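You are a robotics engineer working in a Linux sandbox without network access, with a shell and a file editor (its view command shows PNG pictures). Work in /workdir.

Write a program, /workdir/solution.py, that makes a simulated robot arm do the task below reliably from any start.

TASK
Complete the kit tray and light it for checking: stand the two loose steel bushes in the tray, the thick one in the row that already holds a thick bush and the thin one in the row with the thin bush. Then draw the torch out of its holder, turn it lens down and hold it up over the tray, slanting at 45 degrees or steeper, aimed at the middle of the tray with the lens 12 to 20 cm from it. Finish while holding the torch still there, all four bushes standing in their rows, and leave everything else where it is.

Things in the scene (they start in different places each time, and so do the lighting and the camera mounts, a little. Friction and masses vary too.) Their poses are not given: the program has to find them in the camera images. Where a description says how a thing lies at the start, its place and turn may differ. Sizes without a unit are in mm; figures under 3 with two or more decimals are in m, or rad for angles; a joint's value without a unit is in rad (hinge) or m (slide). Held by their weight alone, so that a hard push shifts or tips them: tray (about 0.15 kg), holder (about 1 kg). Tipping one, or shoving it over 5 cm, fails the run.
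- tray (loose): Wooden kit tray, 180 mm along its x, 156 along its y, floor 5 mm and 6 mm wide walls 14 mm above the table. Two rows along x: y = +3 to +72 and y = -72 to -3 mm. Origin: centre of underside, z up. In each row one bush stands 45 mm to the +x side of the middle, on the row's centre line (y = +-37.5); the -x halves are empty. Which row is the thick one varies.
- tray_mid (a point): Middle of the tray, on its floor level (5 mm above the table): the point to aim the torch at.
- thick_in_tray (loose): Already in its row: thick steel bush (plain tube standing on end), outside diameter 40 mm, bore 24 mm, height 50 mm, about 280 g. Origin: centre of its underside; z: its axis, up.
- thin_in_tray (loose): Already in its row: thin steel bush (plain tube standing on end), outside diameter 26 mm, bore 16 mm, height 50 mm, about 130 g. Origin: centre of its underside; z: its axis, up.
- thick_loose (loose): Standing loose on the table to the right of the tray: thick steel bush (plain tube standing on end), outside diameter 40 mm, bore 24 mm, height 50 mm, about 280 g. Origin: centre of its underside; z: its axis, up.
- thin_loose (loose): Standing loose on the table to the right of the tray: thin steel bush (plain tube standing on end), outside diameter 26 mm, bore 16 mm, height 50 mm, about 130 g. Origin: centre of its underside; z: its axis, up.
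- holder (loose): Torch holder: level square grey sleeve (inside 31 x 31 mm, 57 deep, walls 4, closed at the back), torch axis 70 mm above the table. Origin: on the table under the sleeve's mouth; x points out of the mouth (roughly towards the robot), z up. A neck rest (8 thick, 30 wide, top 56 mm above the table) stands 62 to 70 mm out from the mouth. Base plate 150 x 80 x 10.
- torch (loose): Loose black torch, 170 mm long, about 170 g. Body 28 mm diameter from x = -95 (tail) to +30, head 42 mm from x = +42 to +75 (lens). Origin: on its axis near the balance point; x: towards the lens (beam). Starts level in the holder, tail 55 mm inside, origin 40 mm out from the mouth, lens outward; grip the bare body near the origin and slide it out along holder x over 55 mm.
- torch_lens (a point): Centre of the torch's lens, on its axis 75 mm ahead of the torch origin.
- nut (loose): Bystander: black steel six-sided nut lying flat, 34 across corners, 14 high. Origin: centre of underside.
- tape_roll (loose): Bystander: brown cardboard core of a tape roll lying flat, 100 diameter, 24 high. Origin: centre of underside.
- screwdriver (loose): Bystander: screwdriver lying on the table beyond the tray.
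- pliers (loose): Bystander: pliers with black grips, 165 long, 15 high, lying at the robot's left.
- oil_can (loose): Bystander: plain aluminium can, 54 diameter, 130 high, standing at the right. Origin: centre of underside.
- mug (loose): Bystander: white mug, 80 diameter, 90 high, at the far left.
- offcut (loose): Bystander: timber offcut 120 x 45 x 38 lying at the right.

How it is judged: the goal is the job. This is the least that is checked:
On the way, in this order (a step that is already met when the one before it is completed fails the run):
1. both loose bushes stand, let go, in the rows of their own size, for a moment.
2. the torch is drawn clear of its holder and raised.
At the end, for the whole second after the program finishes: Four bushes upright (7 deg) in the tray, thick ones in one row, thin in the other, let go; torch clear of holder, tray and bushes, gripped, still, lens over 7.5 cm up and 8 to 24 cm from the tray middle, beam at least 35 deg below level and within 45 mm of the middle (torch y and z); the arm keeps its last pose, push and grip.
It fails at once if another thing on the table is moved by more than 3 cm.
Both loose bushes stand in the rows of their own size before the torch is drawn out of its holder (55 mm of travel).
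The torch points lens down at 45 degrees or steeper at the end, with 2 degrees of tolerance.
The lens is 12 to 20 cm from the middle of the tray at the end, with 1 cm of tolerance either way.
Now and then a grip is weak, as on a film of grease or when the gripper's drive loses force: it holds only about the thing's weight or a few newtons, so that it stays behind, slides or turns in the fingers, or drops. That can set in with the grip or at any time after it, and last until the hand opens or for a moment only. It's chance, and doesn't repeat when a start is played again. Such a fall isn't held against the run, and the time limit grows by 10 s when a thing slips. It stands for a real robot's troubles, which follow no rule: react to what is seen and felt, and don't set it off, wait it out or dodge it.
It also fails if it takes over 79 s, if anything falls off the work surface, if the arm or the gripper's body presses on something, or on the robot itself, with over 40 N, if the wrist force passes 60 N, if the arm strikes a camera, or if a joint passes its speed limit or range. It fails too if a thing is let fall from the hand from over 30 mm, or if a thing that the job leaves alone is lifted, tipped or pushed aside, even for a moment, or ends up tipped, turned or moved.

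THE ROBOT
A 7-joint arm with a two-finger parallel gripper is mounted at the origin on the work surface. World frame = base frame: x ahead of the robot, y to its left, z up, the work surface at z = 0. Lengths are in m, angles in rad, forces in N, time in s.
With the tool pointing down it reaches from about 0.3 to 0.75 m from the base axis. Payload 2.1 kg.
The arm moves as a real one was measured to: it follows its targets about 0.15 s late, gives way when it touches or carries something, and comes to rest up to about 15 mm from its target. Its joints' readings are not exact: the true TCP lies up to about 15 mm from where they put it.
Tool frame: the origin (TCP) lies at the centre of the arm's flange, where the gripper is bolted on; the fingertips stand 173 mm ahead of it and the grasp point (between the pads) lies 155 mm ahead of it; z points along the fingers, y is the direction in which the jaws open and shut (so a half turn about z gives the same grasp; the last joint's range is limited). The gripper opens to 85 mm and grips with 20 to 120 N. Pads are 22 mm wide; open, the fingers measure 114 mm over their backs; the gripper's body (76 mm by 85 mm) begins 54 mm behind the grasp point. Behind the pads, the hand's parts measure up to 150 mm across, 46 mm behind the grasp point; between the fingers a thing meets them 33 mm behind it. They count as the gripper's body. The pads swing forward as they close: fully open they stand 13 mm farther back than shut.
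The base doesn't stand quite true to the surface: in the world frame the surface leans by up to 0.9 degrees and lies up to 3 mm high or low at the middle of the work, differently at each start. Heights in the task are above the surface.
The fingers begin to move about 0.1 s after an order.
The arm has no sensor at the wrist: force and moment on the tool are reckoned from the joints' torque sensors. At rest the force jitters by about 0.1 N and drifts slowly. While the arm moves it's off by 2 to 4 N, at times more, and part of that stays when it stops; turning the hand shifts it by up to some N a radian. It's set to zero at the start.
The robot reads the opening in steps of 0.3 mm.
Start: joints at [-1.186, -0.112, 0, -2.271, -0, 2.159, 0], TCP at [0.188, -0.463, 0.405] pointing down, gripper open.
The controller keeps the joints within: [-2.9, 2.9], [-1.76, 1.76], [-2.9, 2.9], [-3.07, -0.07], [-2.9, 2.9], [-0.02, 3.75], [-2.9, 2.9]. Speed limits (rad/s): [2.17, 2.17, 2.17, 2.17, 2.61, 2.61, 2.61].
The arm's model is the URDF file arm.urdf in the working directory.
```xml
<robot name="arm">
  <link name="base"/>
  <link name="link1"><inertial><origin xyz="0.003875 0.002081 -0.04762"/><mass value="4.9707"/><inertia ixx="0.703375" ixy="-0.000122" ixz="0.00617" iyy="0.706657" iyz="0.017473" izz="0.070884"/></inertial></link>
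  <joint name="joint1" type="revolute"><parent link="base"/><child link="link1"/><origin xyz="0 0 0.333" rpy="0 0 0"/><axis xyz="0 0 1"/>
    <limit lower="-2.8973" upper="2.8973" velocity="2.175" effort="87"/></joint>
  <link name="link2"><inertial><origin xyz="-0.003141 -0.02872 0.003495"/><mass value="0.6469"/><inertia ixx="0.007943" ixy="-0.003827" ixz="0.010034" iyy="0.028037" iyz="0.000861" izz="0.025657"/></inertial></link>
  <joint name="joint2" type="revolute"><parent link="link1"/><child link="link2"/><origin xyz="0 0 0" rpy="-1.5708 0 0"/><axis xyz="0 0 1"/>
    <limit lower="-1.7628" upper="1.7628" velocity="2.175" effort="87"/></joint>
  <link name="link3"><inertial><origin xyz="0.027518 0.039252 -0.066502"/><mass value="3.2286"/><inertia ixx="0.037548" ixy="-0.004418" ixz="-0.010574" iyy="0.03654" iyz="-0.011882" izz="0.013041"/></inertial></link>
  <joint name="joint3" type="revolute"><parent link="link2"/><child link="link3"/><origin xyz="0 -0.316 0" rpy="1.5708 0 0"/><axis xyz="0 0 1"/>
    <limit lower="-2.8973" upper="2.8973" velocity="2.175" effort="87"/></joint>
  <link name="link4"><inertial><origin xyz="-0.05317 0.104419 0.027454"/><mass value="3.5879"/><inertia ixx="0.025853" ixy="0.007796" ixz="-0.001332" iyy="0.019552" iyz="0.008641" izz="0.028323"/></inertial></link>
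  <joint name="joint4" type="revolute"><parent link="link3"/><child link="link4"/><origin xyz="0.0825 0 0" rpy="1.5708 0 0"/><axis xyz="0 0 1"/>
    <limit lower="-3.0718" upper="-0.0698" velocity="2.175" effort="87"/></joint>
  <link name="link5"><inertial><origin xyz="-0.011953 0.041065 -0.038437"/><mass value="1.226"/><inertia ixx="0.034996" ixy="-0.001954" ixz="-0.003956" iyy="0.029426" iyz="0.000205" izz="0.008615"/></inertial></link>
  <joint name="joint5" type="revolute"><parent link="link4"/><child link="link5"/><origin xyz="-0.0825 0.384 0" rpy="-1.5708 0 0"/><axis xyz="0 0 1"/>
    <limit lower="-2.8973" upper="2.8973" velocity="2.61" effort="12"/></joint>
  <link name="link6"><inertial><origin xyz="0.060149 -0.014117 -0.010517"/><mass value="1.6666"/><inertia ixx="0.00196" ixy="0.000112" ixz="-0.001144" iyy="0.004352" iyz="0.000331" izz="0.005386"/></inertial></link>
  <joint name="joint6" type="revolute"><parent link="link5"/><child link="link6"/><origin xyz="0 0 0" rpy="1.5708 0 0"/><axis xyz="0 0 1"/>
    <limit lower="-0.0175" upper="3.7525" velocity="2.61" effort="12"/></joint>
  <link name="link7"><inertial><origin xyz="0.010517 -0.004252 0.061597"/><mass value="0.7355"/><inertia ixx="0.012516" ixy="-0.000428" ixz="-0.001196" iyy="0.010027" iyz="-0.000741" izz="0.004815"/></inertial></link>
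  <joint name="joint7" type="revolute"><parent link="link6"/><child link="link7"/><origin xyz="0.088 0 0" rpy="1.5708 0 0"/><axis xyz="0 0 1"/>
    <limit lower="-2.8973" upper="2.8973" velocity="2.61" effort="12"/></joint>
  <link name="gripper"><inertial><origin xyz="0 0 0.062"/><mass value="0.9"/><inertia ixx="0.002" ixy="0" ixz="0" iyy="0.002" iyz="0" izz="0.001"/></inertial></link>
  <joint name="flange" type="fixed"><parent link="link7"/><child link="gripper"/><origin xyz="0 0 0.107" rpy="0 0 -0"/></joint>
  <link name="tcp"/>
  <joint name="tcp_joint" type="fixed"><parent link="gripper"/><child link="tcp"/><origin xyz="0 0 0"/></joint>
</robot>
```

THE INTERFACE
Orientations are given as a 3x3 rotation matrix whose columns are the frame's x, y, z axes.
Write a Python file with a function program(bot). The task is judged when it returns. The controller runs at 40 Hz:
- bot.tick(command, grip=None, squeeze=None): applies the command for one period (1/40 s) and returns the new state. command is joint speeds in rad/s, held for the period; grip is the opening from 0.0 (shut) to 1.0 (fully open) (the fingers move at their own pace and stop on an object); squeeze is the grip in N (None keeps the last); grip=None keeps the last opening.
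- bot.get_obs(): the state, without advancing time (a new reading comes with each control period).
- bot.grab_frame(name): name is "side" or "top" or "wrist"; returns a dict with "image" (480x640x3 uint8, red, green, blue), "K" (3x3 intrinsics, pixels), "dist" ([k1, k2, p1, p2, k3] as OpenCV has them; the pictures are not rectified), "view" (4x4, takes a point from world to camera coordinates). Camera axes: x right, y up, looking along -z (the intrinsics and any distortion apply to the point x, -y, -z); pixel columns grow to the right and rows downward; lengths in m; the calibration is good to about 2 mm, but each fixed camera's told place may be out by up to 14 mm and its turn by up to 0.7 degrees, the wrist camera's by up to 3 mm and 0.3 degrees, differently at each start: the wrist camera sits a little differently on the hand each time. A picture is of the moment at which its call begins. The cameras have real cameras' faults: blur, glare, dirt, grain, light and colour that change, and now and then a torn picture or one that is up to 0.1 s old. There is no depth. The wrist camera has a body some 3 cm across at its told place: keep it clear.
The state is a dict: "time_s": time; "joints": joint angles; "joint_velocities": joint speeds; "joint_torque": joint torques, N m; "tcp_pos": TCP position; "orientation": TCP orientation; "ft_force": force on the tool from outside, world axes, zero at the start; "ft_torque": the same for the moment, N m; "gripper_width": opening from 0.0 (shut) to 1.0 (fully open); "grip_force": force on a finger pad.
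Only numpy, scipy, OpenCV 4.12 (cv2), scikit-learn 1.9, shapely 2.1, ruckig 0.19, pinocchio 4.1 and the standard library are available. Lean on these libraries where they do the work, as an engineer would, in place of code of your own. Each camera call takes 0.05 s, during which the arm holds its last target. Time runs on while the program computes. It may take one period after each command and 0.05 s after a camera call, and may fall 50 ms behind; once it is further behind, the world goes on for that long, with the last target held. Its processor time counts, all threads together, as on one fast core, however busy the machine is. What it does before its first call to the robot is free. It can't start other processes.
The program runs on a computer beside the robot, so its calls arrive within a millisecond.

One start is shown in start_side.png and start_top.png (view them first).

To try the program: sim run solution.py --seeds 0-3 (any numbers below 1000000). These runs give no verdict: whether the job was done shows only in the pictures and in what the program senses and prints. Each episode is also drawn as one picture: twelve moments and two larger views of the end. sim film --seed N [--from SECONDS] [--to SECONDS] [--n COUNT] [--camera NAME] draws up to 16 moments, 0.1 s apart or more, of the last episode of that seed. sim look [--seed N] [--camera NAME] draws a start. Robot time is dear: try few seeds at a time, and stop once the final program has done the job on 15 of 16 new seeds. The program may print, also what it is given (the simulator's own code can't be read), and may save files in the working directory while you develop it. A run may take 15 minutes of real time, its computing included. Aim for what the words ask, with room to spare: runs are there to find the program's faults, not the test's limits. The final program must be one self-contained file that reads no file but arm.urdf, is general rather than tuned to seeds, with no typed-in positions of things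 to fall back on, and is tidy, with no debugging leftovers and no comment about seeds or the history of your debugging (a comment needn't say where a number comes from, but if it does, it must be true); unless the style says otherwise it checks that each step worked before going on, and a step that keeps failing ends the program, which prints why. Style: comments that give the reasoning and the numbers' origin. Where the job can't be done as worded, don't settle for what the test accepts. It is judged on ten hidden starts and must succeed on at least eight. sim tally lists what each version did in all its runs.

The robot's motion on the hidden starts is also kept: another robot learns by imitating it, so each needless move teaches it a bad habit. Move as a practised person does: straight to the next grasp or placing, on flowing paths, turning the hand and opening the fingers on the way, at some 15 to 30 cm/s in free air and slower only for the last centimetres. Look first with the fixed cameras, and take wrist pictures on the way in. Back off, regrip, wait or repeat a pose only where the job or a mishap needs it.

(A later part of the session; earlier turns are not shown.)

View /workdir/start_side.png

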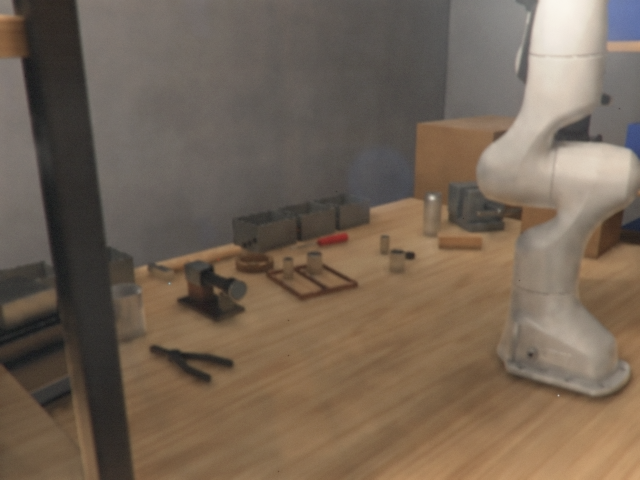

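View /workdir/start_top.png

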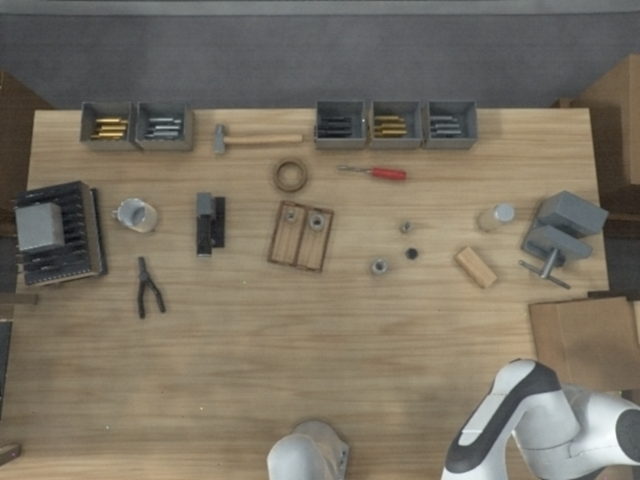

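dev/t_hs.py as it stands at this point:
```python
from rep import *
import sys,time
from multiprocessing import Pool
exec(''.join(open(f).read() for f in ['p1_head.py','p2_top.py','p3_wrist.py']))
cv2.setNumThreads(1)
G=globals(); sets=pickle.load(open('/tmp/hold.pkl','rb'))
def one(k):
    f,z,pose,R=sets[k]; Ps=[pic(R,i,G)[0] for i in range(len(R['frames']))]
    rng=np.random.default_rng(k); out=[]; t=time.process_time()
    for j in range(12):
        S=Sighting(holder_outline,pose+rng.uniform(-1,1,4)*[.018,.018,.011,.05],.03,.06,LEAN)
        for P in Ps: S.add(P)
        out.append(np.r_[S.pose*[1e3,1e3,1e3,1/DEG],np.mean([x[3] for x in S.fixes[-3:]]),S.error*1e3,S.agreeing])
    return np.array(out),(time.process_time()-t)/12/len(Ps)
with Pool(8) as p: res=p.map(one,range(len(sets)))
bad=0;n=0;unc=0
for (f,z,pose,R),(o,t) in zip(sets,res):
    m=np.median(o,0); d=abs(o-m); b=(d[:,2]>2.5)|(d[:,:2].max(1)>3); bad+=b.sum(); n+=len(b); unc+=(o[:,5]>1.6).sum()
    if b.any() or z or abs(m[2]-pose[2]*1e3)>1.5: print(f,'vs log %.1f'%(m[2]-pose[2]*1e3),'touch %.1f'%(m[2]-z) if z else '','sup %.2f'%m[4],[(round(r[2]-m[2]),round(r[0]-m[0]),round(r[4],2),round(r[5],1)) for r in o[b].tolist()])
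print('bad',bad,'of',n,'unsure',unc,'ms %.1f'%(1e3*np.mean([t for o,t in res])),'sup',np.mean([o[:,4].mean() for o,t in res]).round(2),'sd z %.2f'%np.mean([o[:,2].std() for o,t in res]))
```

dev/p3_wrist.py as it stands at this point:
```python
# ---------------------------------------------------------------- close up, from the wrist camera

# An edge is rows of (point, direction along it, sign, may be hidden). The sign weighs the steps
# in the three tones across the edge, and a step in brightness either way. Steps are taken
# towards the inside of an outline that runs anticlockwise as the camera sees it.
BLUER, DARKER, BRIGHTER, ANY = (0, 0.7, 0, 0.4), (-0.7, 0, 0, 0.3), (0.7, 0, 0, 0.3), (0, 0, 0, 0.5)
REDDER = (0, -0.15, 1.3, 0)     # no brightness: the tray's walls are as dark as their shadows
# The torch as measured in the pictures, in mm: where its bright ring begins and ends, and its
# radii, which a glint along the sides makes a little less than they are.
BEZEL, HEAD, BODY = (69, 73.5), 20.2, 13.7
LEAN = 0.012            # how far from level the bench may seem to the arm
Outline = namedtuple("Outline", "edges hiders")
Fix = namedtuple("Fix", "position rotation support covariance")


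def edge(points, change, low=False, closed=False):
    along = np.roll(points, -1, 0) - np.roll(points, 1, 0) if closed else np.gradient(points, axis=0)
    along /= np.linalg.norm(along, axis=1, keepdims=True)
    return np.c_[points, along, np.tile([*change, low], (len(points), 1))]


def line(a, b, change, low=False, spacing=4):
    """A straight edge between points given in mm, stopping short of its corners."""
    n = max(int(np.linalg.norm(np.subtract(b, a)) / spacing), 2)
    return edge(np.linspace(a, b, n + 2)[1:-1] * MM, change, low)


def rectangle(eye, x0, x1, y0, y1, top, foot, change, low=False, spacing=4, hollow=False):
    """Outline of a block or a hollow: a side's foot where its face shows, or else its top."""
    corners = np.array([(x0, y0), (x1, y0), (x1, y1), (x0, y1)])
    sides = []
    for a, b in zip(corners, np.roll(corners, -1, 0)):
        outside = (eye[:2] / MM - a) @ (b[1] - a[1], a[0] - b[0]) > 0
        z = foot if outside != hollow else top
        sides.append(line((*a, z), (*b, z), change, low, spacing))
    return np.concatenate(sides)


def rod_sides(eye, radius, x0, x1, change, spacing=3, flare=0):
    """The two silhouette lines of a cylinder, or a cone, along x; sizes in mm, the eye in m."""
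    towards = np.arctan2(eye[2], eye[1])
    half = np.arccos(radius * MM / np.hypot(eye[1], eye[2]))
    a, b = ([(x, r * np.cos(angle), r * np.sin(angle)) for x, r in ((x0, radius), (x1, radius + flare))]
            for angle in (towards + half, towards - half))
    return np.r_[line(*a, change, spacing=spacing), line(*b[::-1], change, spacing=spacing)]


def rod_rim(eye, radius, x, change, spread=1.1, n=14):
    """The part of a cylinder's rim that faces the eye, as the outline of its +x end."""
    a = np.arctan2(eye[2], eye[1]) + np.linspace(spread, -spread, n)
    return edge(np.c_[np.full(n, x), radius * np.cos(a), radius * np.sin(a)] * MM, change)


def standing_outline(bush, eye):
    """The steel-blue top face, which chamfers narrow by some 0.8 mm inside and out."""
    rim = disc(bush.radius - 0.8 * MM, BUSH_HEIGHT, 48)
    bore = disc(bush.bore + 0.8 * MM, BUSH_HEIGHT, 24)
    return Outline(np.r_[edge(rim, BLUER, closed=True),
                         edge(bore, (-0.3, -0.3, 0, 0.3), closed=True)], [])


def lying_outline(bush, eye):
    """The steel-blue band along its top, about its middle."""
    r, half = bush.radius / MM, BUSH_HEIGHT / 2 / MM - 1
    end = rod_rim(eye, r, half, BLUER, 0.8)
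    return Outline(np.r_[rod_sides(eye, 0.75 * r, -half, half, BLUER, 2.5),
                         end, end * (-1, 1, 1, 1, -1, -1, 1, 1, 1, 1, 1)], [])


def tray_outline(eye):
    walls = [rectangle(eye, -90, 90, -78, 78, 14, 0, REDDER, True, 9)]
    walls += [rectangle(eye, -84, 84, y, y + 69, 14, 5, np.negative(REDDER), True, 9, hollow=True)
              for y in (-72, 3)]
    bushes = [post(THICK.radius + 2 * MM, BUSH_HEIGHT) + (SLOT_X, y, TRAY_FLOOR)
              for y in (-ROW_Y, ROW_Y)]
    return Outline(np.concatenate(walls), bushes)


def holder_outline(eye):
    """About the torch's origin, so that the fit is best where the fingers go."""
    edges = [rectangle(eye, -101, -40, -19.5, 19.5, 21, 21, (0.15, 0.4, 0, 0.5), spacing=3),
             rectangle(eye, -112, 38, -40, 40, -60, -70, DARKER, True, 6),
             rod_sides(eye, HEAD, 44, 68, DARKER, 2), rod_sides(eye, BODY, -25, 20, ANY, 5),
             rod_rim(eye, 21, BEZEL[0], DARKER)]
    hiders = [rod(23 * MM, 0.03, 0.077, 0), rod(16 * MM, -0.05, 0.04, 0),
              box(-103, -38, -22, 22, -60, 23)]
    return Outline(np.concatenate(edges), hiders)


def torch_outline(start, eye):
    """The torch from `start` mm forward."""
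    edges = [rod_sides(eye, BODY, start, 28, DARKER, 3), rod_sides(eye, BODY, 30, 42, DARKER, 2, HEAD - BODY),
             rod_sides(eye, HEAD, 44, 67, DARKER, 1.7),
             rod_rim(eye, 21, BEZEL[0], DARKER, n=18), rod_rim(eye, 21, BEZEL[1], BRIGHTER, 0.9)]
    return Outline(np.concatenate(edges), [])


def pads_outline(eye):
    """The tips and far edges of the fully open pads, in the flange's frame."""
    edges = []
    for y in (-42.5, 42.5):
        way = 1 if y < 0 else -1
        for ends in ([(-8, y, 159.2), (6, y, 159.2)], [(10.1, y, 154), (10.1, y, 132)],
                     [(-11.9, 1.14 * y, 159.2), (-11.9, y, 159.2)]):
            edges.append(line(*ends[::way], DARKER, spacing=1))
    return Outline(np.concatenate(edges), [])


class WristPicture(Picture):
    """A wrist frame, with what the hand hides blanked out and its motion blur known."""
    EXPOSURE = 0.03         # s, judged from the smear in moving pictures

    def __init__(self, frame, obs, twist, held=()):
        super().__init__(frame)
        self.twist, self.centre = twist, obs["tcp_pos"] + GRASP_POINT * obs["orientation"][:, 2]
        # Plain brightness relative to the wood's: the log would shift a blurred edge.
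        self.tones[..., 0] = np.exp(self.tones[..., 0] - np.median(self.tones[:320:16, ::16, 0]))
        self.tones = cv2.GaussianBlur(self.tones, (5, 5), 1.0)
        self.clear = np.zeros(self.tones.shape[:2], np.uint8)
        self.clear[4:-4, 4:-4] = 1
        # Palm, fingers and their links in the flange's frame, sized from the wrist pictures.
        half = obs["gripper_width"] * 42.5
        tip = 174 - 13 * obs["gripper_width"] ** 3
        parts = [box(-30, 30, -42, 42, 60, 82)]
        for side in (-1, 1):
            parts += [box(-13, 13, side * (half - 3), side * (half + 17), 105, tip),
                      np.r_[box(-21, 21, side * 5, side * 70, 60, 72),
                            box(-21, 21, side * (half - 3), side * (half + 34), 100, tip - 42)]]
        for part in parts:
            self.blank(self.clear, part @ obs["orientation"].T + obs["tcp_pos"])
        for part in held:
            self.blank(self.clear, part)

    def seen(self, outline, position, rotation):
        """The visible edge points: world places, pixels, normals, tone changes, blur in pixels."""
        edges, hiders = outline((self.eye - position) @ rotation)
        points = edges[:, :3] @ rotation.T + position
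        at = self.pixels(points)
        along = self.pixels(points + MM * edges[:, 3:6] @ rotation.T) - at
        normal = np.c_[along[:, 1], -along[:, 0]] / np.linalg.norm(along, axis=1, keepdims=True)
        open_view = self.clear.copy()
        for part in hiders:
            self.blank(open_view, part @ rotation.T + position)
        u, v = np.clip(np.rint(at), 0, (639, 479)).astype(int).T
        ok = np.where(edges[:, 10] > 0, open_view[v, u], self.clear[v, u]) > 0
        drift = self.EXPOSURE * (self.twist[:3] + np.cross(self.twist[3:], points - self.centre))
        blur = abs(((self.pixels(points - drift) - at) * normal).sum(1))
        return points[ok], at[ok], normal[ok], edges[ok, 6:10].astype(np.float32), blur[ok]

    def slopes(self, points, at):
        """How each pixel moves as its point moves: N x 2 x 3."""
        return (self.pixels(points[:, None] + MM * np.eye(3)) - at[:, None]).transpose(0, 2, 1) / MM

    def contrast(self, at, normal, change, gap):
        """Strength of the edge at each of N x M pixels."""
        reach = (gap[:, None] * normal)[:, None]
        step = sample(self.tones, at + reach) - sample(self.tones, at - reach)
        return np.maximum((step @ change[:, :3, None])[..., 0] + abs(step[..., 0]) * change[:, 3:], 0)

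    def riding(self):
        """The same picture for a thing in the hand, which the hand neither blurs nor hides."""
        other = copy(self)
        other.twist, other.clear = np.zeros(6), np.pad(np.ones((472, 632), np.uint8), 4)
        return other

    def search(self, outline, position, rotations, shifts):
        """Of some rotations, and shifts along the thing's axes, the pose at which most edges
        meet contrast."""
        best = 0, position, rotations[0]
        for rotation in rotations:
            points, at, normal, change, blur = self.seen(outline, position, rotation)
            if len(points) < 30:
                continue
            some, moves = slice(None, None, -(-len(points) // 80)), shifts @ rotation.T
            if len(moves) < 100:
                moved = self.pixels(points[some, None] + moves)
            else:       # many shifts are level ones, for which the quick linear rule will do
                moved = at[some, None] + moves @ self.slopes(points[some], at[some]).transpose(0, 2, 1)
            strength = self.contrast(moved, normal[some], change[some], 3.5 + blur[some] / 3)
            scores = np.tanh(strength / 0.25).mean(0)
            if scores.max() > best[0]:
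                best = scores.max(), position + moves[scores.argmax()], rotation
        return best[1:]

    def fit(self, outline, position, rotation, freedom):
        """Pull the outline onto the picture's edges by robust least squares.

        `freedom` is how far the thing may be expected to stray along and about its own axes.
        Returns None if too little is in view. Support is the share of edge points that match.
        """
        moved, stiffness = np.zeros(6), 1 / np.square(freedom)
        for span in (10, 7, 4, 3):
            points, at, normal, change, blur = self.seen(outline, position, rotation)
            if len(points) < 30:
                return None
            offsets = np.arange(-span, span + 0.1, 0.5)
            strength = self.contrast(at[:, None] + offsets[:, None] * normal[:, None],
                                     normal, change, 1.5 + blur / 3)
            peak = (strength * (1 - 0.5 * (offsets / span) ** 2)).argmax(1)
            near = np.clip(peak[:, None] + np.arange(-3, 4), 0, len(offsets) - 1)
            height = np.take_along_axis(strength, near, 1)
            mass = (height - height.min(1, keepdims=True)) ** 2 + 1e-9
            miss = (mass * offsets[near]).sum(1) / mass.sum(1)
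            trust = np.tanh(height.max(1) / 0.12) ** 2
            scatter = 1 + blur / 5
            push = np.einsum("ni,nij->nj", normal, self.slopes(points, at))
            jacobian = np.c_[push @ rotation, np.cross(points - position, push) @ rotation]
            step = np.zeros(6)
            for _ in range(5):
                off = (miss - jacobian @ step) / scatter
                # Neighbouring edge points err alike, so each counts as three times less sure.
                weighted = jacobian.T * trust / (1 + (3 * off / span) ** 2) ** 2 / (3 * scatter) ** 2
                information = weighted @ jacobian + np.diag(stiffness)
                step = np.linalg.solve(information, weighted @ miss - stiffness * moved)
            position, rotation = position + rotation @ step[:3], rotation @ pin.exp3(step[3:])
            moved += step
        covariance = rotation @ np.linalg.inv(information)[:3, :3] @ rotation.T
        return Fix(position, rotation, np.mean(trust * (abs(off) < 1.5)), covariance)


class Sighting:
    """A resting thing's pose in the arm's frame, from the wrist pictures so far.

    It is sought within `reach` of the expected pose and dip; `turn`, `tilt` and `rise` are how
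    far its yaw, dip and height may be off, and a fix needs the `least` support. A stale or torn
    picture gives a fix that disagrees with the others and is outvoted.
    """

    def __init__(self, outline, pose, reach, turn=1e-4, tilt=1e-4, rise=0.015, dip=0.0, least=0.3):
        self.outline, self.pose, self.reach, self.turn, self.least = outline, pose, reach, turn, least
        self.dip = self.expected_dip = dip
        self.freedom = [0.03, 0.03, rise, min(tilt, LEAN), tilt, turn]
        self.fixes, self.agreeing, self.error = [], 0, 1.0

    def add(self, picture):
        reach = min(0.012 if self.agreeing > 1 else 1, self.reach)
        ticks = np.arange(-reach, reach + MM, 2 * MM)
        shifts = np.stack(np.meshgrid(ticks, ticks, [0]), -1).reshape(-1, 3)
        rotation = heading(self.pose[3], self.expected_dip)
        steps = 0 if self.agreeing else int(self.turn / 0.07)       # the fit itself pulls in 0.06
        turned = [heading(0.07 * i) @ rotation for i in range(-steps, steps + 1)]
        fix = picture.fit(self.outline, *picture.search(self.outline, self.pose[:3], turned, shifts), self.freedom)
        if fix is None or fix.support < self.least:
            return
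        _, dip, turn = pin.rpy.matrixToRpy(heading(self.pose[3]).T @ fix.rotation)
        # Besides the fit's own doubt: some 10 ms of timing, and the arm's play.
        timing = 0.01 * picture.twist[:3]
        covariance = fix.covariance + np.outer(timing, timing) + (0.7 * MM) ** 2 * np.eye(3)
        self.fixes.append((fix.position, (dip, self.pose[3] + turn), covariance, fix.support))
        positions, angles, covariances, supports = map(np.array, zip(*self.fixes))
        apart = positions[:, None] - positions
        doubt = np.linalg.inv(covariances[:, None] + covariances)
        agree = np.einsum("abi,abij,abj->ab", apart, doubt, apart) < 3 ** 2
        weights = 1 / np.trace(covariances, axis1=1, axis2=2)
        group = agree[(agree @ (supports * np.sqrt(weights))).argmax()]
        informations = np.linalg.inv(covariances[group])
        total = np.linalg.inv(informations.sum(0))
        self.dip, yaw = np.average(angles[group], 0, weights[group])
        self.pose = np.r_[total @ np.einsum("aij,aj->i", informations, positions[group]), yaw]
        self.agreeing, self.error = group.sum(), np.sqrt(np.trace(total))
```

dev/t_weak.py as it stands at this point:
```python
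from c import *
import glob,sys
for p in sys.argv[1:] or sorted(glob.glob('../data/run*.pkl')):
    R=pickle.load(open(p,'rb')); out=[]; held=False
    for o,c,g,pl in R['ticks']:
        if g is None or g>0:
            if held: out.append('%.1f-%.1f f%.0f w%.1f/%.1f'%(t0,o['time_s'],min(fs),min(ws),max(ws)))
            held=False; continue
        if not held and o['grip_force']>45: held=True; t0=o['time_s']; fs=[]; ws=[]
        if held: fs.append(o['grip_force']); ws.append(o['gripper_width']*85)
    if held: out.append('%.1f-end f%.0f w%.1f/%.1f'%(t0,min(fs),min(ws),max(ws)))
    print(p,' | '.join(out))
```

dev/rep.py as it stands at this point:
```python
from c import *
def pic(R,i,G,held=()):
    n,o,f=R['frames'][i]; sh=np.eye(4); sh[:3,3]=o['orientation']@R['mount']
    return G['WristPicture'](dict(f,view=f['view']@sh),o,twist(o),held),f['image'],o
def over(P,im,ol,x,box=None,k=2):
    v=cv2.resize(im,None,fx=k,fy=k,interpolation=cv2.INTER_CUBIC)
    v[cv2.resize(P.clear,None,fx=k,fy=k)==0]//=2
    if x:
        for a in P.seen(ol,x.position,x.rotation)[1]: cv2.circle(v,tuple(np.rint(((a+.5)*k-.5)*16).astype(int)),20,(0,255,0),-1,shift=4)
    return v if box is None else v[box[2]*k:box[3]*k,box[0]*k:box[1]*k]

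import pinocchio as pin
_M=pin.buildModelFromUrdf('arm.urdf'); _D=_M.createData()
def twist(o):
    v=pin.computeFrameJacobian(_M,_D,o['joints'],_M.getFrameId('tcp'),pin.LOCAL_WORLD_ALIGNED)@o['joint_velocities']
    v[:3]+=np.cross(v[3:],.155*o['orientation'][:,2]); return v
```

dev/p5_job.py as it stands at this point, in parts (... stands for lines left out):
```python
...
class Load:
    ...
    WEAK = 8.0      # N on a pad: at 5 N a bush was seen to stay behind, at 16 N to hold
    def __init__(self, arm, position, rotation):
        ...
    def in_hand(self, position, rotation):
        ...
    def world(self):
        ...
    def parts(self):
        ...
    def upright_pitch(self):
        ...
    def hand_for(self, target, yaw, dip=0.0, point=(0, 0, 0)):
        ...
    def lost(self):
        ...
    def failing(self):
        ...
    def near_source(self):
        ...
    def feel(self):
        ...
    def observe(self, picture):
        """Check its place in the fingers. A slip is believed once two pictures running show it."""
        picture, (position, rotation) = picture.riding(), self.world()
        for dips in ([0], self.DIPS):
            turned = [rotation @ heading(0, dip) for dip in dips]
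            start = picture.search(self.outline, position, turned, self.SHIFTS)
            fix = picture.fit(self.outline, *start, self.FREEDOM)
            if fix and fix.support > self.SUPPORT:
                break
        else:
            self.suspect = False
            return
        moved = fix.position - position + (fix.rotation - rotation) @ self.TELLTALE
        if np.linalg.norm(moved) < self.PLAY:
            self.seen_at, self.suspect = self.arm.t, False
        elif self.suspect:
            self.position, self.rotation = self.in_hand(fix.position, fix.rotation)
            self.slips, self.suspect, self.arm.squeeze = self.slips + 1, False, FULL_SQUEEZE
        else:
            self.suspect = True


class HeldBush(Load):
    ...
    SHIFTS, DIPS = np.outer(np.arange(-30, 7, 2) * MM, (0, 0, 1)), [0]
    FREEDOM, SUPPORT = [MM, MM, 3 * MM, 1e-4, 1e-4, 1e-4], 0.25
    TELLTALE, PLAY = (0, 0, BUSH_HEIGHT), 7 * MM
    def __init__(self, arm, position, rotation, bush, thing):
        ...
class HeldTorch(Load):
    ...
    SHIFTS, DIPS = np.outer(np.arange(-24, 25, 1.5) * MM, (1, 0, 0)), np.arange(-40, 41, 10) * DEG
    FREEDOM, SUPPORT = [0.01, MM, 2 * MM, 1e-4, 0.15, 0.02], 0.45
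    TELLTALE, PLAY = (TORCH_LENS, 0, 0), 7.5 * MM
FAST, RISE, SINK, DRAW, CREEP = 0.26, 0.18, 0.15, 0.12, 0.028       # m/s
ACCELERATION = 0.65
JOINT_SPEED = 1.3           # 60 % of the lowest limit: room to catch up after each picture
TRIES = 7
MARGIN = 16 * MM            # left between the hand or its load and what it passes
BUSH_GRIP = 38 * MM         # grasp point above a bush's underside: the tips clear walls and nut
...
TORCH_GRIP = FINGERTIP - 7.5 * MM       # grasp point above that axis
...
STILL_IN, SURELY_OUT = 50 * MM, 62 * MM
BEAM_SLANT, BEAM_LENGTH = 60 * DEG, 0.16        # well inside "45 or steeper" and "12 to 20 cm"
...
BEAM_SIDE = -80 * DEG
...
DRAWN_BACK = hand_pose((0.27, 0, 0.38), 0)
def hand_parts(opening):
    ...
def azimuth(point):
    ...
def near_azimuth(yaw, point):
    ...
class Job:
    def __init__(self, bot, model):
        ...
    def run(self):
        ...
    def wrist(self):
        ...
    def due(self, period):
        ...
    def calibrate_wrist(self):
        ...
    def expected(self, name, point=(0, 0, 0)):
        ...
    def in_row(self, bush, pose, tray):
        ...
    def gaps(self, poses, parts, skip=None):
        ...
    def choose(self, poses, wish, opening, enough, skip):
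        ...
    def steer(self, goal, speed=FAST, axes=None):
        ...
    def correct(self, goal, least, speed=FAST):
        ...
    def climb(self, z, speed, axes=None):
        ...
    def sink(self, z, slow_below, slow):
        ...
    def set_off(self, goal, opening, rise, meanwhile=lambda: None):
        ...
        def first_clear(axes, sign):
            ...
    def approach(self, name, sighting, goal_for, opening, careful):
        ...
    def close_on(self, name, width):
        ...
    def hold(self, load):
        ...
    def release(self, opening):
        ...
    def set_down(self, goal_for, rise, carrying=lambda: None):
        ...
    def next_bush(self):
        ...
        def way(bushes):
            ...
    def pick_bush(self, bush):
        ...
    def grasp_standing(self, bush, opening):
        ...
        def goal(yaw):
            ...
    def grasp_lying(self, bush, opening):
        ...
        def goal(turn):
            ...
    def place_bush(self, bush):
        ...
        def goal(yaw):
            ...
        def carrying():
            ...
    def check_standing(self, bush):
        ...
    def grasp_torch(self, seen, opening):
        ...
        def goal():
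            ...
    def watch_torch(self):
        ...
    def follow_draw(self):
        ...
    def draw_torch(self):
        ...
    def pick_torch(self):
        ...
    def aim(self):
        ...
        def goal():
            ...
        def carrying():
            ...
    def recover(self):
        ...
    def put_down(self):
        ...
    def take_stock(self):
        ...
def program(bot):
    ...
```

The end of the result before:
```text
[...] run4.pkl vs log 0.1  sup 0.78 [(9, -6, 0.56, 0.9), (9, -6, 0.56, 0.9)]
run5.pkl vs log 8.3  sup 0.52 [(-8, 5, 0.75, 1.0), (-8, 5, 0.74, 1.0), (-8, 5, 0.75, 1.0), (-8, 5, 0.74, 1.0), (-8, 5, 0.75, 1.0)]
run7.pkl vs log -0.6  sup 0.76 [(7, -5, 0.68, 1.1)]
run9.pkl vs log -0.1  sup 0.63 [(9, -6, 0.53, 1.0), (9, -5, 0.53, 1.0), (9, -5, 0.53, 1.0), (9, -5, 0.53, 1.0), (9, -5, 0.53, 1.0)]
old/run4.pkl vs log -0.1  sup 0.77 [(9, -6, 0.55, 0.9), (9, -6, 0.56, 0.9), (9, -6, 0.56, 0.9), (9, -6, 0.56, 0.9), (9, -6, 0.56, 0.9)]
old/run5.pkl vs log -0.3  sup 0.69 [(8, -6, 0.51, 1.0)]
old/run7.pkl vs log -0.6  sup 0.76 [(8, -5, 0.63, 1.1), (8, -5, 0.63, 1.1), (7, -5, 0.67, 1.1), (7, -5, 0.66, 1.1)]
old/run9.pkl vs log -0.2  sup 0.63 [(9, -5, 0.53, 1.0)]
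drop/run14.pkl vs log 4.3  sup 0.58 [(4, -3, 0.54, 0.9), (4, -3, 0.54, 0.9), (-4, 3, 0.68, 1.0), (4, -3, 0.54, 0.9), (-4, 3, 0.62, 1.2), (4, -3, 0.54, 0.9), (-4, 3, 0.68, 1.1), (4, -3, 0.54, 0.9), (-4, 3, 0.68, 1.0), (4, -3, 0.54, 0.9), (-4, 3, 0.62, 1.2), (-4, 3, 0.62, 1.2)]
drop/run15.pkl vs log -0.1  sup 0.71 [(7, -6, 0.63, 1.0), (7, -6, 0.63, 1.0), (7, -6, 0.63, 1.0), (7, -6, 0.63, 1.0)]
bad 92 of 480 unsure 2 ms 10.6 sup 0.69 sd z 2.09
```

```bash
cd /workdir/dev; export OMP_NUM_THREADS=1 OPENBLAS_NUM_THREADS=1; python3 - <<'E'
s=open('p3_wrist.py').read()
a=s.index('def holder_outline'); b=s.index('def pads_outline')
s=s[:a]+'''def head_edges(eye):
    """The torch's shoulder and head. The three edges at its bright ring lie close together, so
    each counts only a step the right way."""
    edges = [rod_sides(eye, BODY, 30, 42, DARKER, 2, HEAD - BODY), rod_sides(eye, HEAD, 44, 67, DARKER, 2)]
    edges += [rod_rim(eye, 21, x, (step, 0, 0, 0), 0.9) for x, step in zip((*BEZEL, 75), (-1, 1, -1))]
    return np.concatenate(edges)


def torch_outline(start, eye):
    """The torch from `start` mm forward."""
    return Outline(np.r_[rod_sides(eye, BODY, start, 28, DARKER), head_edges(eye)], [])


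def holder_outline(eye):
    """About the torch's origin, so that the fit is best where the fingers go."""
    edges = [rectangle(eye, -101, -40, -19.5, 19.5, 21, 21, (0.15, 0.4, 0, 0.5), spacing=3),
             rectangle(eye, -112, 38, -40, 40, -60, -70, DARKER, True, 6),
             rod_sides(eye, BODY, -25, 20, ANY, 5), head_edges(eye)]
    hiders = [rod(23 * MM, 0.03, 0.077, 0), rod(16 * MM, -0.05, 0.04, 0),
              box(-103, -38, -22, 22, -60, 23)]
    return Outline(np.concatenate(edges), hiders)


'''+s[b:]
open('p3_wrist.py','w').write(s)
E
python3 t_hs.py | cut -c1-220
python3 - <<'E'
s=open('p3_wrist.py').read()
s=s.replace('''        fix = picture.fit(self.outline, *picture.search(self.outline, self.pose[:3], turned, shifts), self.freedom)
        if fix is None or fix.support < self.least:
            return
''','''        start, rotation = picture.search(self.outline, self.pose[:3], turned, shifts)
        # At a wrong distance the outline can settle on the wrong edges, so try nearer and farther.
        ray = (picture.eye - start) / (picture.eye - start)[2]
        fixes = [picture.fit(self.outline, start + k * self.freedom[2] * ray, rotation, self.freedom)
                 for k in (0, -0.6, 0.6)]
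        fix = max(filter(None, fixes), key=lambda fix: fix.support, default=None)
        if fix is None or fix.support < self.least:
            return
''')
open('p3_wrist.py','w').write(s)
E
python3 t_hs.py | cut -c1-220
```

```text
touch0.pkl vs log -0.6 touch -2.1 sup 0.79 []
touch1.pkl vs log 0.0 touch -0.3 sup 0.72 []
touch2.pkl vs log -0.8 touch -1.0 sup 0.72 []
touch3.pkl vs log -0.4 touch -1.6 sup 0.73 []
touch4.pkl vs log 0.2 touch -0.9 sup 0.75 []
touch5.pkl vs log -0.2 touch -1.3 sup 0.69 []
run16.pkl vs log -0.2  sup 0.77 [(3, -2, 0.68, 1.1), (10, -7, 0.58, 1.2)]
run20.pkl vs log -0.1  sup 0.71 [(-2, 5, 0.47, 1.7), (-1, 5, 0.4, 1.3)]
drop/run14.pkl vs log -0.2  sup 0.68 [(9, -6, 0.55, 1.1), (9, -6, 0.55, 1.1), (9, -6, 0.55, 1.1)]
bad 7 of 480 unsure 1 ms 12.2 sup 0.74 sd z 0.25
touch0.pkl vs log -0.7 touch -2.2 sup 0.79 []
touch1.pkl vs log 0.1 touch -0.3 sup 0.72 []
touch2.pkl vs log -0.8 touch -1.0 sup 0.72 []
touch3.pkl vs log -0.3 touch -1.5 sup 0.74 []
touch4.pkl vs log 0.3 touch -0.9 sup 0.75 []
touch5.pkl vs log -0.1 touch -1.2 sup 0.70 []
run20.pkl vs log -0.0  sup 0.71 [(-2, 5, 0.4, 1.4), (-1, 5, 0.4, 1.3)]
bad 2 of 480 unsure 0 ms 29.5 sup 0.74 sd z 0.13
```

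```bash
cd /workdir/dev; export OMP_NUM_THREADS=1 OPENBLAS_NUM_THREADS=1; python3 - <<'E'
s=open('p3_wrist.py').read()
s=s.replace("for k in (0, -0.6, 0.6)]","for k in ((0, -0.6, 0.6) if self.agreeing < 3 else [0])]")
open('p3_wrist.py','w').write(s)
E
python3 t_hs.py | cut -c1-220 | tail -4
cat > t_bs.py <<'E'
from rep import *
import sys,time,glob
from multiprocessing import Pool
exec(open('p1_head.py').read()+open('p2_top.py').read()+open('p3_wrist.py').read())
cv2.setNumThreads(1); G=globals()
def one(f):
    R=pickle.load(open(f,'rb')); groups=[]; res=[]
    for n in R['notes']:
        t=R['frames'][n[0]][1]['time_s']
        if not groups or groups[-1][-1][1]!=n[1] or t-tl>.6: groups.append([])
        groups[-1].append(n); tl=t
    rng=np.random.default_rng(1)
    for g in groups:
        kind=g[0][1]; o=R['frames'][g[-1][0]][1]; w=o['gripper_width']*85
        if len(g)<3 or kind[:4] not in ('bush','stan','tray'): continue
        if kind[:4]=='tray':
            b=THICK if w>31 else THIN
            Ps=[pic(R,n[0],G,[post(b.radius+.001,.05)+R['frames'][n[0]][1]['tcp_pos']-[0,0,.193]])[0] for n in g]
            mk=lambda:Sighting(tray_outline,g[-1][4]+rng.uniform(-1,1,4)*[.015,.015,.008,.04],.024,.06,LEAN)
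        else:
            b=THICK if w>57 else THIN; Ps=[pic(R,n[0],G)[0] for n in g]
            mk=lambda:Sighting(partial(standing_outline,b),g[-1][4]+rng.uniform(-1,1,4)*[.035,.035,.013,0],.045)
        out=[]; t=time.process_time()
        for j in range(8):
            S=mk()
            for P in Ps: S.add(P)
            out.append((S.pose-g[-1][4])*[1e3,1e3,1e3,1/DEG])
        res.append((f,kind[:4],np.array(out),(time.process_time()-t)/8/len(Ps)))
    return res
with Pool(4) as p: res=sum(p.map(one,[f for f in sorted(glob.glob('../data/run*.pkl')) if f[-8:-4] not in ('run0','run1')]),[])
for kind in (('bush','stan'),('tray',)):
    rs=[r for r in res if r[1] in kind]; A=np.concatenate([r[2] for r in rs])
    print(kind,len(A),'rms',np.sqrt((A**2).mean(0)).round(1),'max',abs(A).max(0).round(1),'ms %.0f'%(1e3*np.mean([r[3] for r in rs])))
    for r in rs:
        if abs(r[2][:,:3]).max()>4: print('  ',r[0],r[2][abs(r[2][:,:3]).max(1)>4].round(0).tolist())
E
python3 t_bs.py | cut -c1-250
```

```text
touch4.pkl vs log 0.3 touch -0.9 sup 0.75 []
touch5.pkl vs log -0.1 touch -1.2 sup 0.69 []
run20.pkl vs log -0.0  sup 0.71 [(-2, 5, 0.47, 1.7), (-1, 5, 0.4, 1.3)]
bad 2 of 480 unsure 1 ms 21.1 sup 0.74 sd z 0.10
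('bush', 'stan') 280 rms [7.8 6.3 1.4 0. ] max [59.5 64.2  9.8  0. ] ms 9
   ../data/run11.pkl [[32.0, 16.0, 1.0, 0.0]]
   ../data/run12.pkl [[32.0, 16.0, 1.0, 0.0]]
   ../data/run14.pkl [[25.0, 25.0, 10.0, 0.0]]
   ../data/run15.pkl [[32.0, 16.0, 1.0, 0.0]]
   ../data/run16.pkl [[32.0, 16.0, 1.0, 0.0]]
   ../data/run18.pkl [[32.0, 16.0, 1.0, 0.0]]
   ../data/run20.pkl [[32.0, 16.0, 1.0, 0.0]]
   ../data/run21.pkl [[-60.0, -8.0, -3.0, -0.0], [-59.0, -8.0, -2.0, -0.0]]
   ../data/run22.pkl [[32.0, 16.0, 1.0, 0.0]]
   ../data/run4.pkl [[32.0, 16.0, 1.0, 0.0]]
   ../data/run4.pkl [[-22.0, 64.0, -9.0, -0.0], [-22.0, 64.0, -9.0, -0.0]]
('tray',) 304 rms [1.8 2.  2.7 0.2] max [ 6.8  6.2 11.8  0.8] ms 16
   ../data/run6.pkl [[-7.0, 3.0, 4.0, 0.0], [-6.0, 3.0, 4.0, -0.0], [-6.0, 3.0, 4.0, -0.0], [-7.0, 3.0, 3.0, -0.0], [-6.0, 3.0, 3.0, -0.0], [-7.0, 3.0, 4.0, 0.0], [-6.0, 3.0, 4.0, -0.0], [-6.0, 3.0, 4.0, -0.0]]
   ../data/run6.pkl [[-6.0, 5.0, 2.0, 0.0], [-6.0, 5.0, 2.0, -0.0], [-6.0, 5.0, 2.0, 0.0], [-6.0, 5.0, 2.0, 0.0], [-6.0, 5.0, 2.0, 0.0], [-6.0, 5.0, 3.0, -0.0], [-6.0, 5.0, 2.0, 0.0], [-6.0, 5.0, 2.0, 0.0]]
   ../data/run7.pkl [[-3.0, -0.0, 10.0, -0.0], [-3.0, -0.0, 9.0, -0.0], [-3.0, -0.0, 9.0, -0.0], [-3.0, -0.0, 9.0, -0.0], [-3.0, -0.0, 9.0, -0.0], [-3.0, -0.0, 9.0, -0.0], [-3.0, -0.0, 10.0, -0.0], [-3.0, -0.0, 10.0, -0.0]]
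   ../data/run7.pkl [[-4.0, 3.0, 12.0, -0.0], [-4.0, 3.0, 12.0, -0.0], [-4.0, 3.0, 12.0, -0.0], [-4.0, 3.0, 12.0, -0.0], [-4.0, 3.0, 12.0, -0.0], [-4.0, 3.0, 12.0, -0.0], [-4.0, 3.0, 12.0, -0.0], [-4.0, 3.0, 12.0, -0.0]]
   ../data/run8.pkl [[2.0, 6.0, 2.0, -0.0], [2.0, 6.0, 2.0, -0.0], [2.0, 6.0, 2.0, -0.0], [2.0, 6.0, 2.0, -0.0], [3.0, 6.0, 2.0, -0.0], [2.0, 6.0, 2.0, -0.0], [3.0, 6.0, 2.0, -0.0], [3.0, 6.0, 2.0, -0.0]]
   ../data/run8.pkl [[1.0, 5.0, 1.0, -0.0], [1.0, 5.0, 1.0, -0.0], [1.0, 5.0, 1.0, -0.0], [1.0, 5.0, 1.0, -0.0], [1.0, 5.0, 1.0, -0.0], [1.0, 5.0, 1.0, -0.0], [1.0, 5.0, 1.0, -0.0], [1.0, 5.0, 1.0, -0.0]]
   ../data/run9.pkl [[2.0, 6.0, -2.0, 1.0], [1.0, 6.0, 2.0, 1.0], [2.0, 6.0, 1.0, 1.0], [2.0, 6.0, -0.0, 1.0], [2.0, 5.0, 2.0, 1.0], [1.0, 6.0, 2.0, 1.0], [1.0, 5.0, 2.0, 1.0], [1.0, 5.0, 3.0, 0.0]]
   ../data/run9.pkl [[2.0, 5.0, 1.0, 1.0], [2.0, 5.0, 1.0, 0.0], [2.0, 5.0, 1.0, 0.0], [2.0, 5.0, 1.0, 1.0], [2.0, 5.0, 1.0, 1.0], [2.0, 5.0, 1.0, 0.0], [2.0, 5.0, 1.0, 1.0], [2.0, 5.0, 1.0, 1.0]]
```

```bash
cd /workdir/dev; export OMP_NUM_THREADS=1 OPENBLAS_NUM_THREADS=1; python3 - <<'E'
s=open('p3_wrist.py').read()
s=s.replace('''        best = 0, position, rotations[0]
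        for rotation in rotations:
            points, at, normal, change, blur = self.seen(outline, position, rotation)
''','''        best = 0, position, rotations[0]
        for rotation in rotations:
            points, at, normal, change, blur = self.seen(outline, position, rotation, self.FRAME)
''')
s=s.replace('''            scores = np.tanh(strength / 0.25).mean(0)
''','''            scores = (np.tanh(strength / 0.25) * sample(self.clear, moved)).mean(0)
''')
s=s.replace('''    def seen(self, outline, position, rotation):
        """The visible edge points: world places, pixels, normals, tone changes, blur in pixels."""''','''    def seen(self, outline, position, rotation, mask):
        """The edge points within a mask: world places, pixels, normals, tone changes, blur in pixels."""''')
s=s.replace("open_view = self.clear.copy()","open_view = mask.copy()").replace("open_view[v, u], self.clear[v, u])","open_view[v, u], mask[v, u])")
s=s.replace('''            points, at, normal, change, blur = self.seen(outline, position, rotation)
''','''            points, at, normal, change, blur = self.seen(outline, position, rotation, self.clear)
''')
s=s.replace('''        self.clear = np.zeros(self.tones.shape[:2], np.uint8)
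        self.clear[4:-4, 4:-4] = 1
''','''        self.clear = self.FRAME.copy()
''')
s=s.replace("np.zeros(6), np.pad(np.ones((472, 632), np.uint8), 4)","np.zeros(6), self.FRAME")
s=s.replace('''judged from the smear in moving pictures
''','''judged from the smear in moving pictures
    FRAME = np.pad(np.ones((472, 632), np.uint8), 4)
''')
open('p3_wrist.py','w').write(s)
s=open('rep.py').read().replace("x.position,x.rotation)[1]","x.position,x.rotation,P.clear)[1]"); open('rep.py','w').write(s)
s=open('t_bs.py').read()
s=s.replace("out.append((S.pose-g[-1][4])*[1e3,1e3,1e3,1/DEG])","""out.append((S.pose-g[-1][4])*[1e3,1e3,1e3,1/DEG])
            if kind[:4]!='tray':
                for x in S.fixes: sup[int(np.linalg.norm((x[0]-g[-1][4][:3])[:2])>.012)].append(x[3])""")
s=s.replace("    rng=np.random.default_rng(1)","    rng=np.random.default_rng(len(R['ticks'])); sup=[[],[]]").replace("    return res","    print(f,'true',np.percentile(sup[0],[0,20,50]).round(2),'false',np.sort(sup[1])[-5:].round(2)) if sup[0] else 0\n    return res").replace("range(8)","range(14)").replace("/8/","/14/")
s=s.replace("if f[-8:-4] not in ('run0','run1')","if f[-8:-4] not in ('run0','run1','run6','run7','run8','run9')")
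open('t_bs.py','w').write(s)
E
python3 t_bs.py | cut -c1-250; python3 t_hs.py | cut -c1-220 | tail -3
```

```text
../data/run12.pkl true [0.8  0.86 0.9 ] false [0.45 0.45 0.45 0.45 0.45]
../data/run13.pkl true [0.87 0.94 0.96] false [0.37 0.37 0.38 0.38 0.38]
../data/run2.pkl true [0.68 0.79 0.84] false [0.65 0.65 0.65 0.65 0.7 ]
../data/run20.pkl true [0.76 0.82 0.93] false [0.65 0.65 0.66 0.67 0.68]
../data/run16.pkl true [0.73 0.78 0.84] false []
../data/run17.pkl true [0.76 0.83 0.87] false [0.68 0.68]
../data/run21.pkl true [0.71 0.77 0.87] false [0.67 0.67 0.67 0.67 0.68]
../data/run22.pkl true [0.81 0.84 0.86] false [0.44 0.45 0.56 0.61]
../data/run10.pkl true [0.78 0.82 0.85] false []
../data/run11.pkl true [0.7  0.77 0.85] false [0.42 0.45 0.48 0.48 0.49]
../data/run18.pkl true [0.73 0.77 0.81] false [0.85]
../data/run19.pkl true [0.84 0.85 0.89] false [0.39 0.4  0.4  0.4  0.53]
../data/run5.pkl true [0.72 0.8  0.88] false []
../data/run14.pkl true [0.47 0.76 0.82] false [0.37 0.37 0.37 0.38 0.38]
../data/run15.pkl true [0.72 0.83 0.92] false [0.69 0.69 0.69 0.69 0.69]
../data/run3.pkl true [0.78 0.89 0.93] false [0.98 0.99 0.99 1.   1.  ]
../data/run4.pkl true [0.76 0.83 0.88] false [0.68 0.68 0.68 0.68 0.68]
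('bush', 'stan') 490 rms [16.4 14.9  3.3  0. ] max [102.6 100.5  29.2   0. ] ms 11
   ../data/run11.pkl [[13.0, 58.0, -29.0, -0.0], [-9.0, 57.0, 2.0, 0.0], [13.0, 57.0, -28.0, -0.0]]
   ../data/run15.pkl [[102.0, 91.0, 7.0, -0.0], [103.0, 91.0, 7.0, -0.0], [101.0, 91.0, 8.0, -0.0]]
   ../data/run17.pkl [[64.0, 42.0, -2.0, -0.0], [59.0, 45.0, 6.0, -0.0]]
   ../data/run19.pkl [[90.0, 57.0, 1.0, -0.0]]
   ../data/run20.pkl [[40.0, 86.0, 1.0, 0.0], [40.0, 86.0, 2.0, 0.0], [40.0, 86.0, 2.0, 0.0]]
   ../data/run21.pkl [[-59.0, -9.0, -3.0, -0.0], [-59.0, -7.0, 0.0, 0.0], [-60.0, -9.0, -3.0, -0.0], [-60.0, -9.0, -3.0, -0.0], [-59.0, -8.0, -2.0, -0.0]]
   ../data/run22.pkl [[86.0, 62.0, -3.0, 0.0], [73.0, 59.0, 11.0, -0.0]]
   ../data/run3.pkl [[71.0, 4.0, -26.0, 0.0], [58.0, 8.0, -9.0, -0.0], [71.0, 4.0, -26.0, -0.0], [57.0, 9.0, -7.0, -0.0], [60.0, 8.0, -10.0, -0.0], [70.0, 4.0, -25.0, -0.0], [64.0, 6.0, -16.0, -0.0], [57.0, 9.0, -7.0, -0.0], [60.0, 8.0, -10.0, -0.0],
   ../data/run4.pkl [[-22.0, 64.0, -7.0, -0.0], [-22.0, 64.0, -9.0, -0.0], [-22.0, 64.0, -9.0, -0.0], [-22.0, 64.0, -8.0, -0.0]]
   ../data/run5.pkl [[1.0, -1.0, -4.0, -0.0]]
('tray',) 420 rms [0.3 0.3 0.7 0.2] max [2.8 1.1 2.2 0.9] ms 17
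run20.pkl vs log -0.2  sup 0.71 [(-2, 5, 0.48, 1.7)]
run5.pkl vs log -0.3  sup 0.75 [(9, -5, 0.54, 1.2)]
bad 3 of 480 unsure 1 ms 22.3 sup 0.74 sd z 0.24
```

```bash
cd /workdir/dev; export OMP_NUM_THREADS=1 OPENBLAS_NUM_THREADS=1; python3 - <<'E'
s=open('p3_wrist.py').read()
a=s.index("    def __init__(self, outline, pose, reach"); b=s.index("        steps = 0 if self.agreeing")
s=s[:a]+'''    def __init__(self, outline, pose, reach, turn=1e-4, tilt=1e-4, rise=0.015, dip=0.0, least=0.3):
        self.outline, self.pose, self.reach, self.turn, self.least = outline, pose, reach, turn, least
        self.dip = self.expected_dip = dip
        self.freedom = [0.03, 0.03, rise, min(tilt, LEAN), tilt, turn]
        offsets = np.mgrid[-reach:reach:2 * MM, -reach:reach:2 * MM].reshape(2, -1).T
        self.places = pose[:2] + offsets[np.linalg.norm(offsets, axis=1) < reach]
        self.fixes, self.agreeing, self.error = [], 0, 1.0

    def add(self, picture):
        rotation = heading(self.pose[3], self.expected_dip)
'''+s[b:]
s=s.replace("        start, rotation = picture.search(self.outline, self.pose[:3], turned, shifts)","""        shifts = np.insert(self.places - self.pose[:2], 2, 0, axis=1)
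        start, rotation = picture.search(self.outline, self.pose[:3], turned, shifts)""")
s=s.replace('''        """Of some rotations, and shifts along the thing's axes, the pose at which most edges
        meet contrast."""''','''        """Of some rotations and shifts, the pose at which most edges meet contrast."""''')
s=s.replace('''            some, moves = slice(None, None, -(-len(points) // 80)), shifts @ rotation.T
            if len(moves) < 100:
                moved = self.pixels(points[some, None] + moves)
            else:       # many shifts are level ones, for which the quick linear rule will do
                moved = at[some, None] + moves @ self.slopes(points[some], at[some]).transpose(0, 2, 1)
''','''            some = slice(None, None, -(-len(points) // 80))
            if len(shifts) < 100:
                moved = self.pixels(points[some, None] + shifts)
            else:       # too many for the exact rule in the time between pictures
                moved = at[some, None] + shifts @ self.slopes(points[some], at[some]).transpose(0, 2, 1)
''').replace("position + moves[scores.argmax()]","position + shifts[scores.argmax()]")
open('p3_wrist.py','w').write(s)
s=open('p5_job.py').read()
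s=s.replace("picture.search(self.outline, position, turned, self.SHIFTS)","picture.search(self.outline, position, turned, self.SHIFTS @ rotation.T)")
open('p5_job.py','w').write(s)
s=open('t_bs.py').read()
s=s.replace("g[-1][4]+rng.uniform(-1,1,4)*[.035,.035,.013,0],.045)","g[-1][4]+np.r_[heading(rng.uniform(0,7))[:2,0]*rng.uniform(.015,.042),rng.uniform(-.013,.013),0],.045,least=LEAST)").replace("cv2.setNum","LEAST=float(sys.argv[1]); cv2.setNum").replace("; cv2.setNumThreads(1)","; cv2.setNumThreads(1)")
open('t_bs.py','w').write(s)
E
python3 t_bs.py 0.3 | cut -c1-250;  python3 t_bs.py 0.6 | grep -v true| cut -c1-250; python3 t_hs.py | cut -c1-220 | tail -3
```

```text
../data/run12.pkl true [0.8  0.86 0.91] false [0.43 0.43 0.45 0.45 0.45]
../data/run13.pkl true [0.35 0.94 0.96] false [0.37 0.37 0.37 0.38 0.38]
../data/run2.pkl true [0.68 0.78 0.84] false [0.65 0.71 0.71 0.71 0.72]
../data/run20.pkl true [0.78 0.81 0.93] false [0.38 0.38 0.38 0.38 0.42]
../data/run16.pkl true [0.73 0.78 0.83] false []
../data/run17.pkl true [0.76 0.83 0.87] false [0.66 0.68]
../data/run21.pkl true [0.33 0.78 0.86] false [0.36 0.36 0.37 0.67 0.67]
../data/run22.pkl true [0.81 0.84 0.86] false [0.44 0.45 0.45 0.46 0.47]
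../data/run10.pkl true [0.78 0.82 0.85] false []
../data/run11.pkl true [0.7  0.77 0.85] false [0.42 0.42 0.42 0.43 0.45]
../data/run18.pkl true [0.73 0.77 0.82] false []
../data/run19.pkl true [0.84 0.85 0.88] false [0.39 0.39 0.4  0.4  0.4 ]
../data/run5.pkl true [0.72 0.8  0.88] false [0.75]
../data/run14.pkl true [0.47 0.76 0.82] false [0.34 0.35 0.35 0.37 0.39]
../data/run15.pkl true [0.72 0.83 0.92] false [0.38 0.38 0.39 0.39 0.42]
../data/run3.pkl true [0.78 0.89 0.92] false [0.45 0.46 0.46 0.46 0.49]
../data/run4.pkl true [0.73 0.83 0.87] false [0.4  0.4  0.41 0.66 0.67]
('bush', 'stan') 490 rms [0.4 0.4 1.1 0. ] max [1.6 1.6 4.2 0. ] ms 14
   ../data/run22.pkl [[-2.0, 1.0, 4.0, 0.0]]
   ../data/run5.pkl [[1.0, -1.0, -4.0, -0.0], [1.0, -1.0, -4.0, -0.0]]
('tray',) 420 rms [0.4 0.3 0.7 0.2] max [3.  1.1 2.5 0.8] ms 18
('bush', 'stan') 490 rms [0.3 0.4 1.1 0. ] max [1.3 1.7 4.2 0. ] ms 13
   ../data/run5.pkl [[1.0, -1.0, -4.0, -0.0], [1.0, -1.0, -4.0, -0.0]]
('tray',) 420 rms [0.4 0.3 0.7 0.2] max [3.  1.1 2.5 0.8] ms 17
drop/run14.pkl vs log -0.2  sup 0.72 [(9, -6, 0.56, 1.1), (9, -6, 0.47, 0.9)]
drop/run15.pkl vs log -0.1  sup 0.74 [(5, -6, 0.47, 1.1)]
bad 9 of 480 unsure 3 ms 22.0 sup 0.73 sd z 0.50
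```

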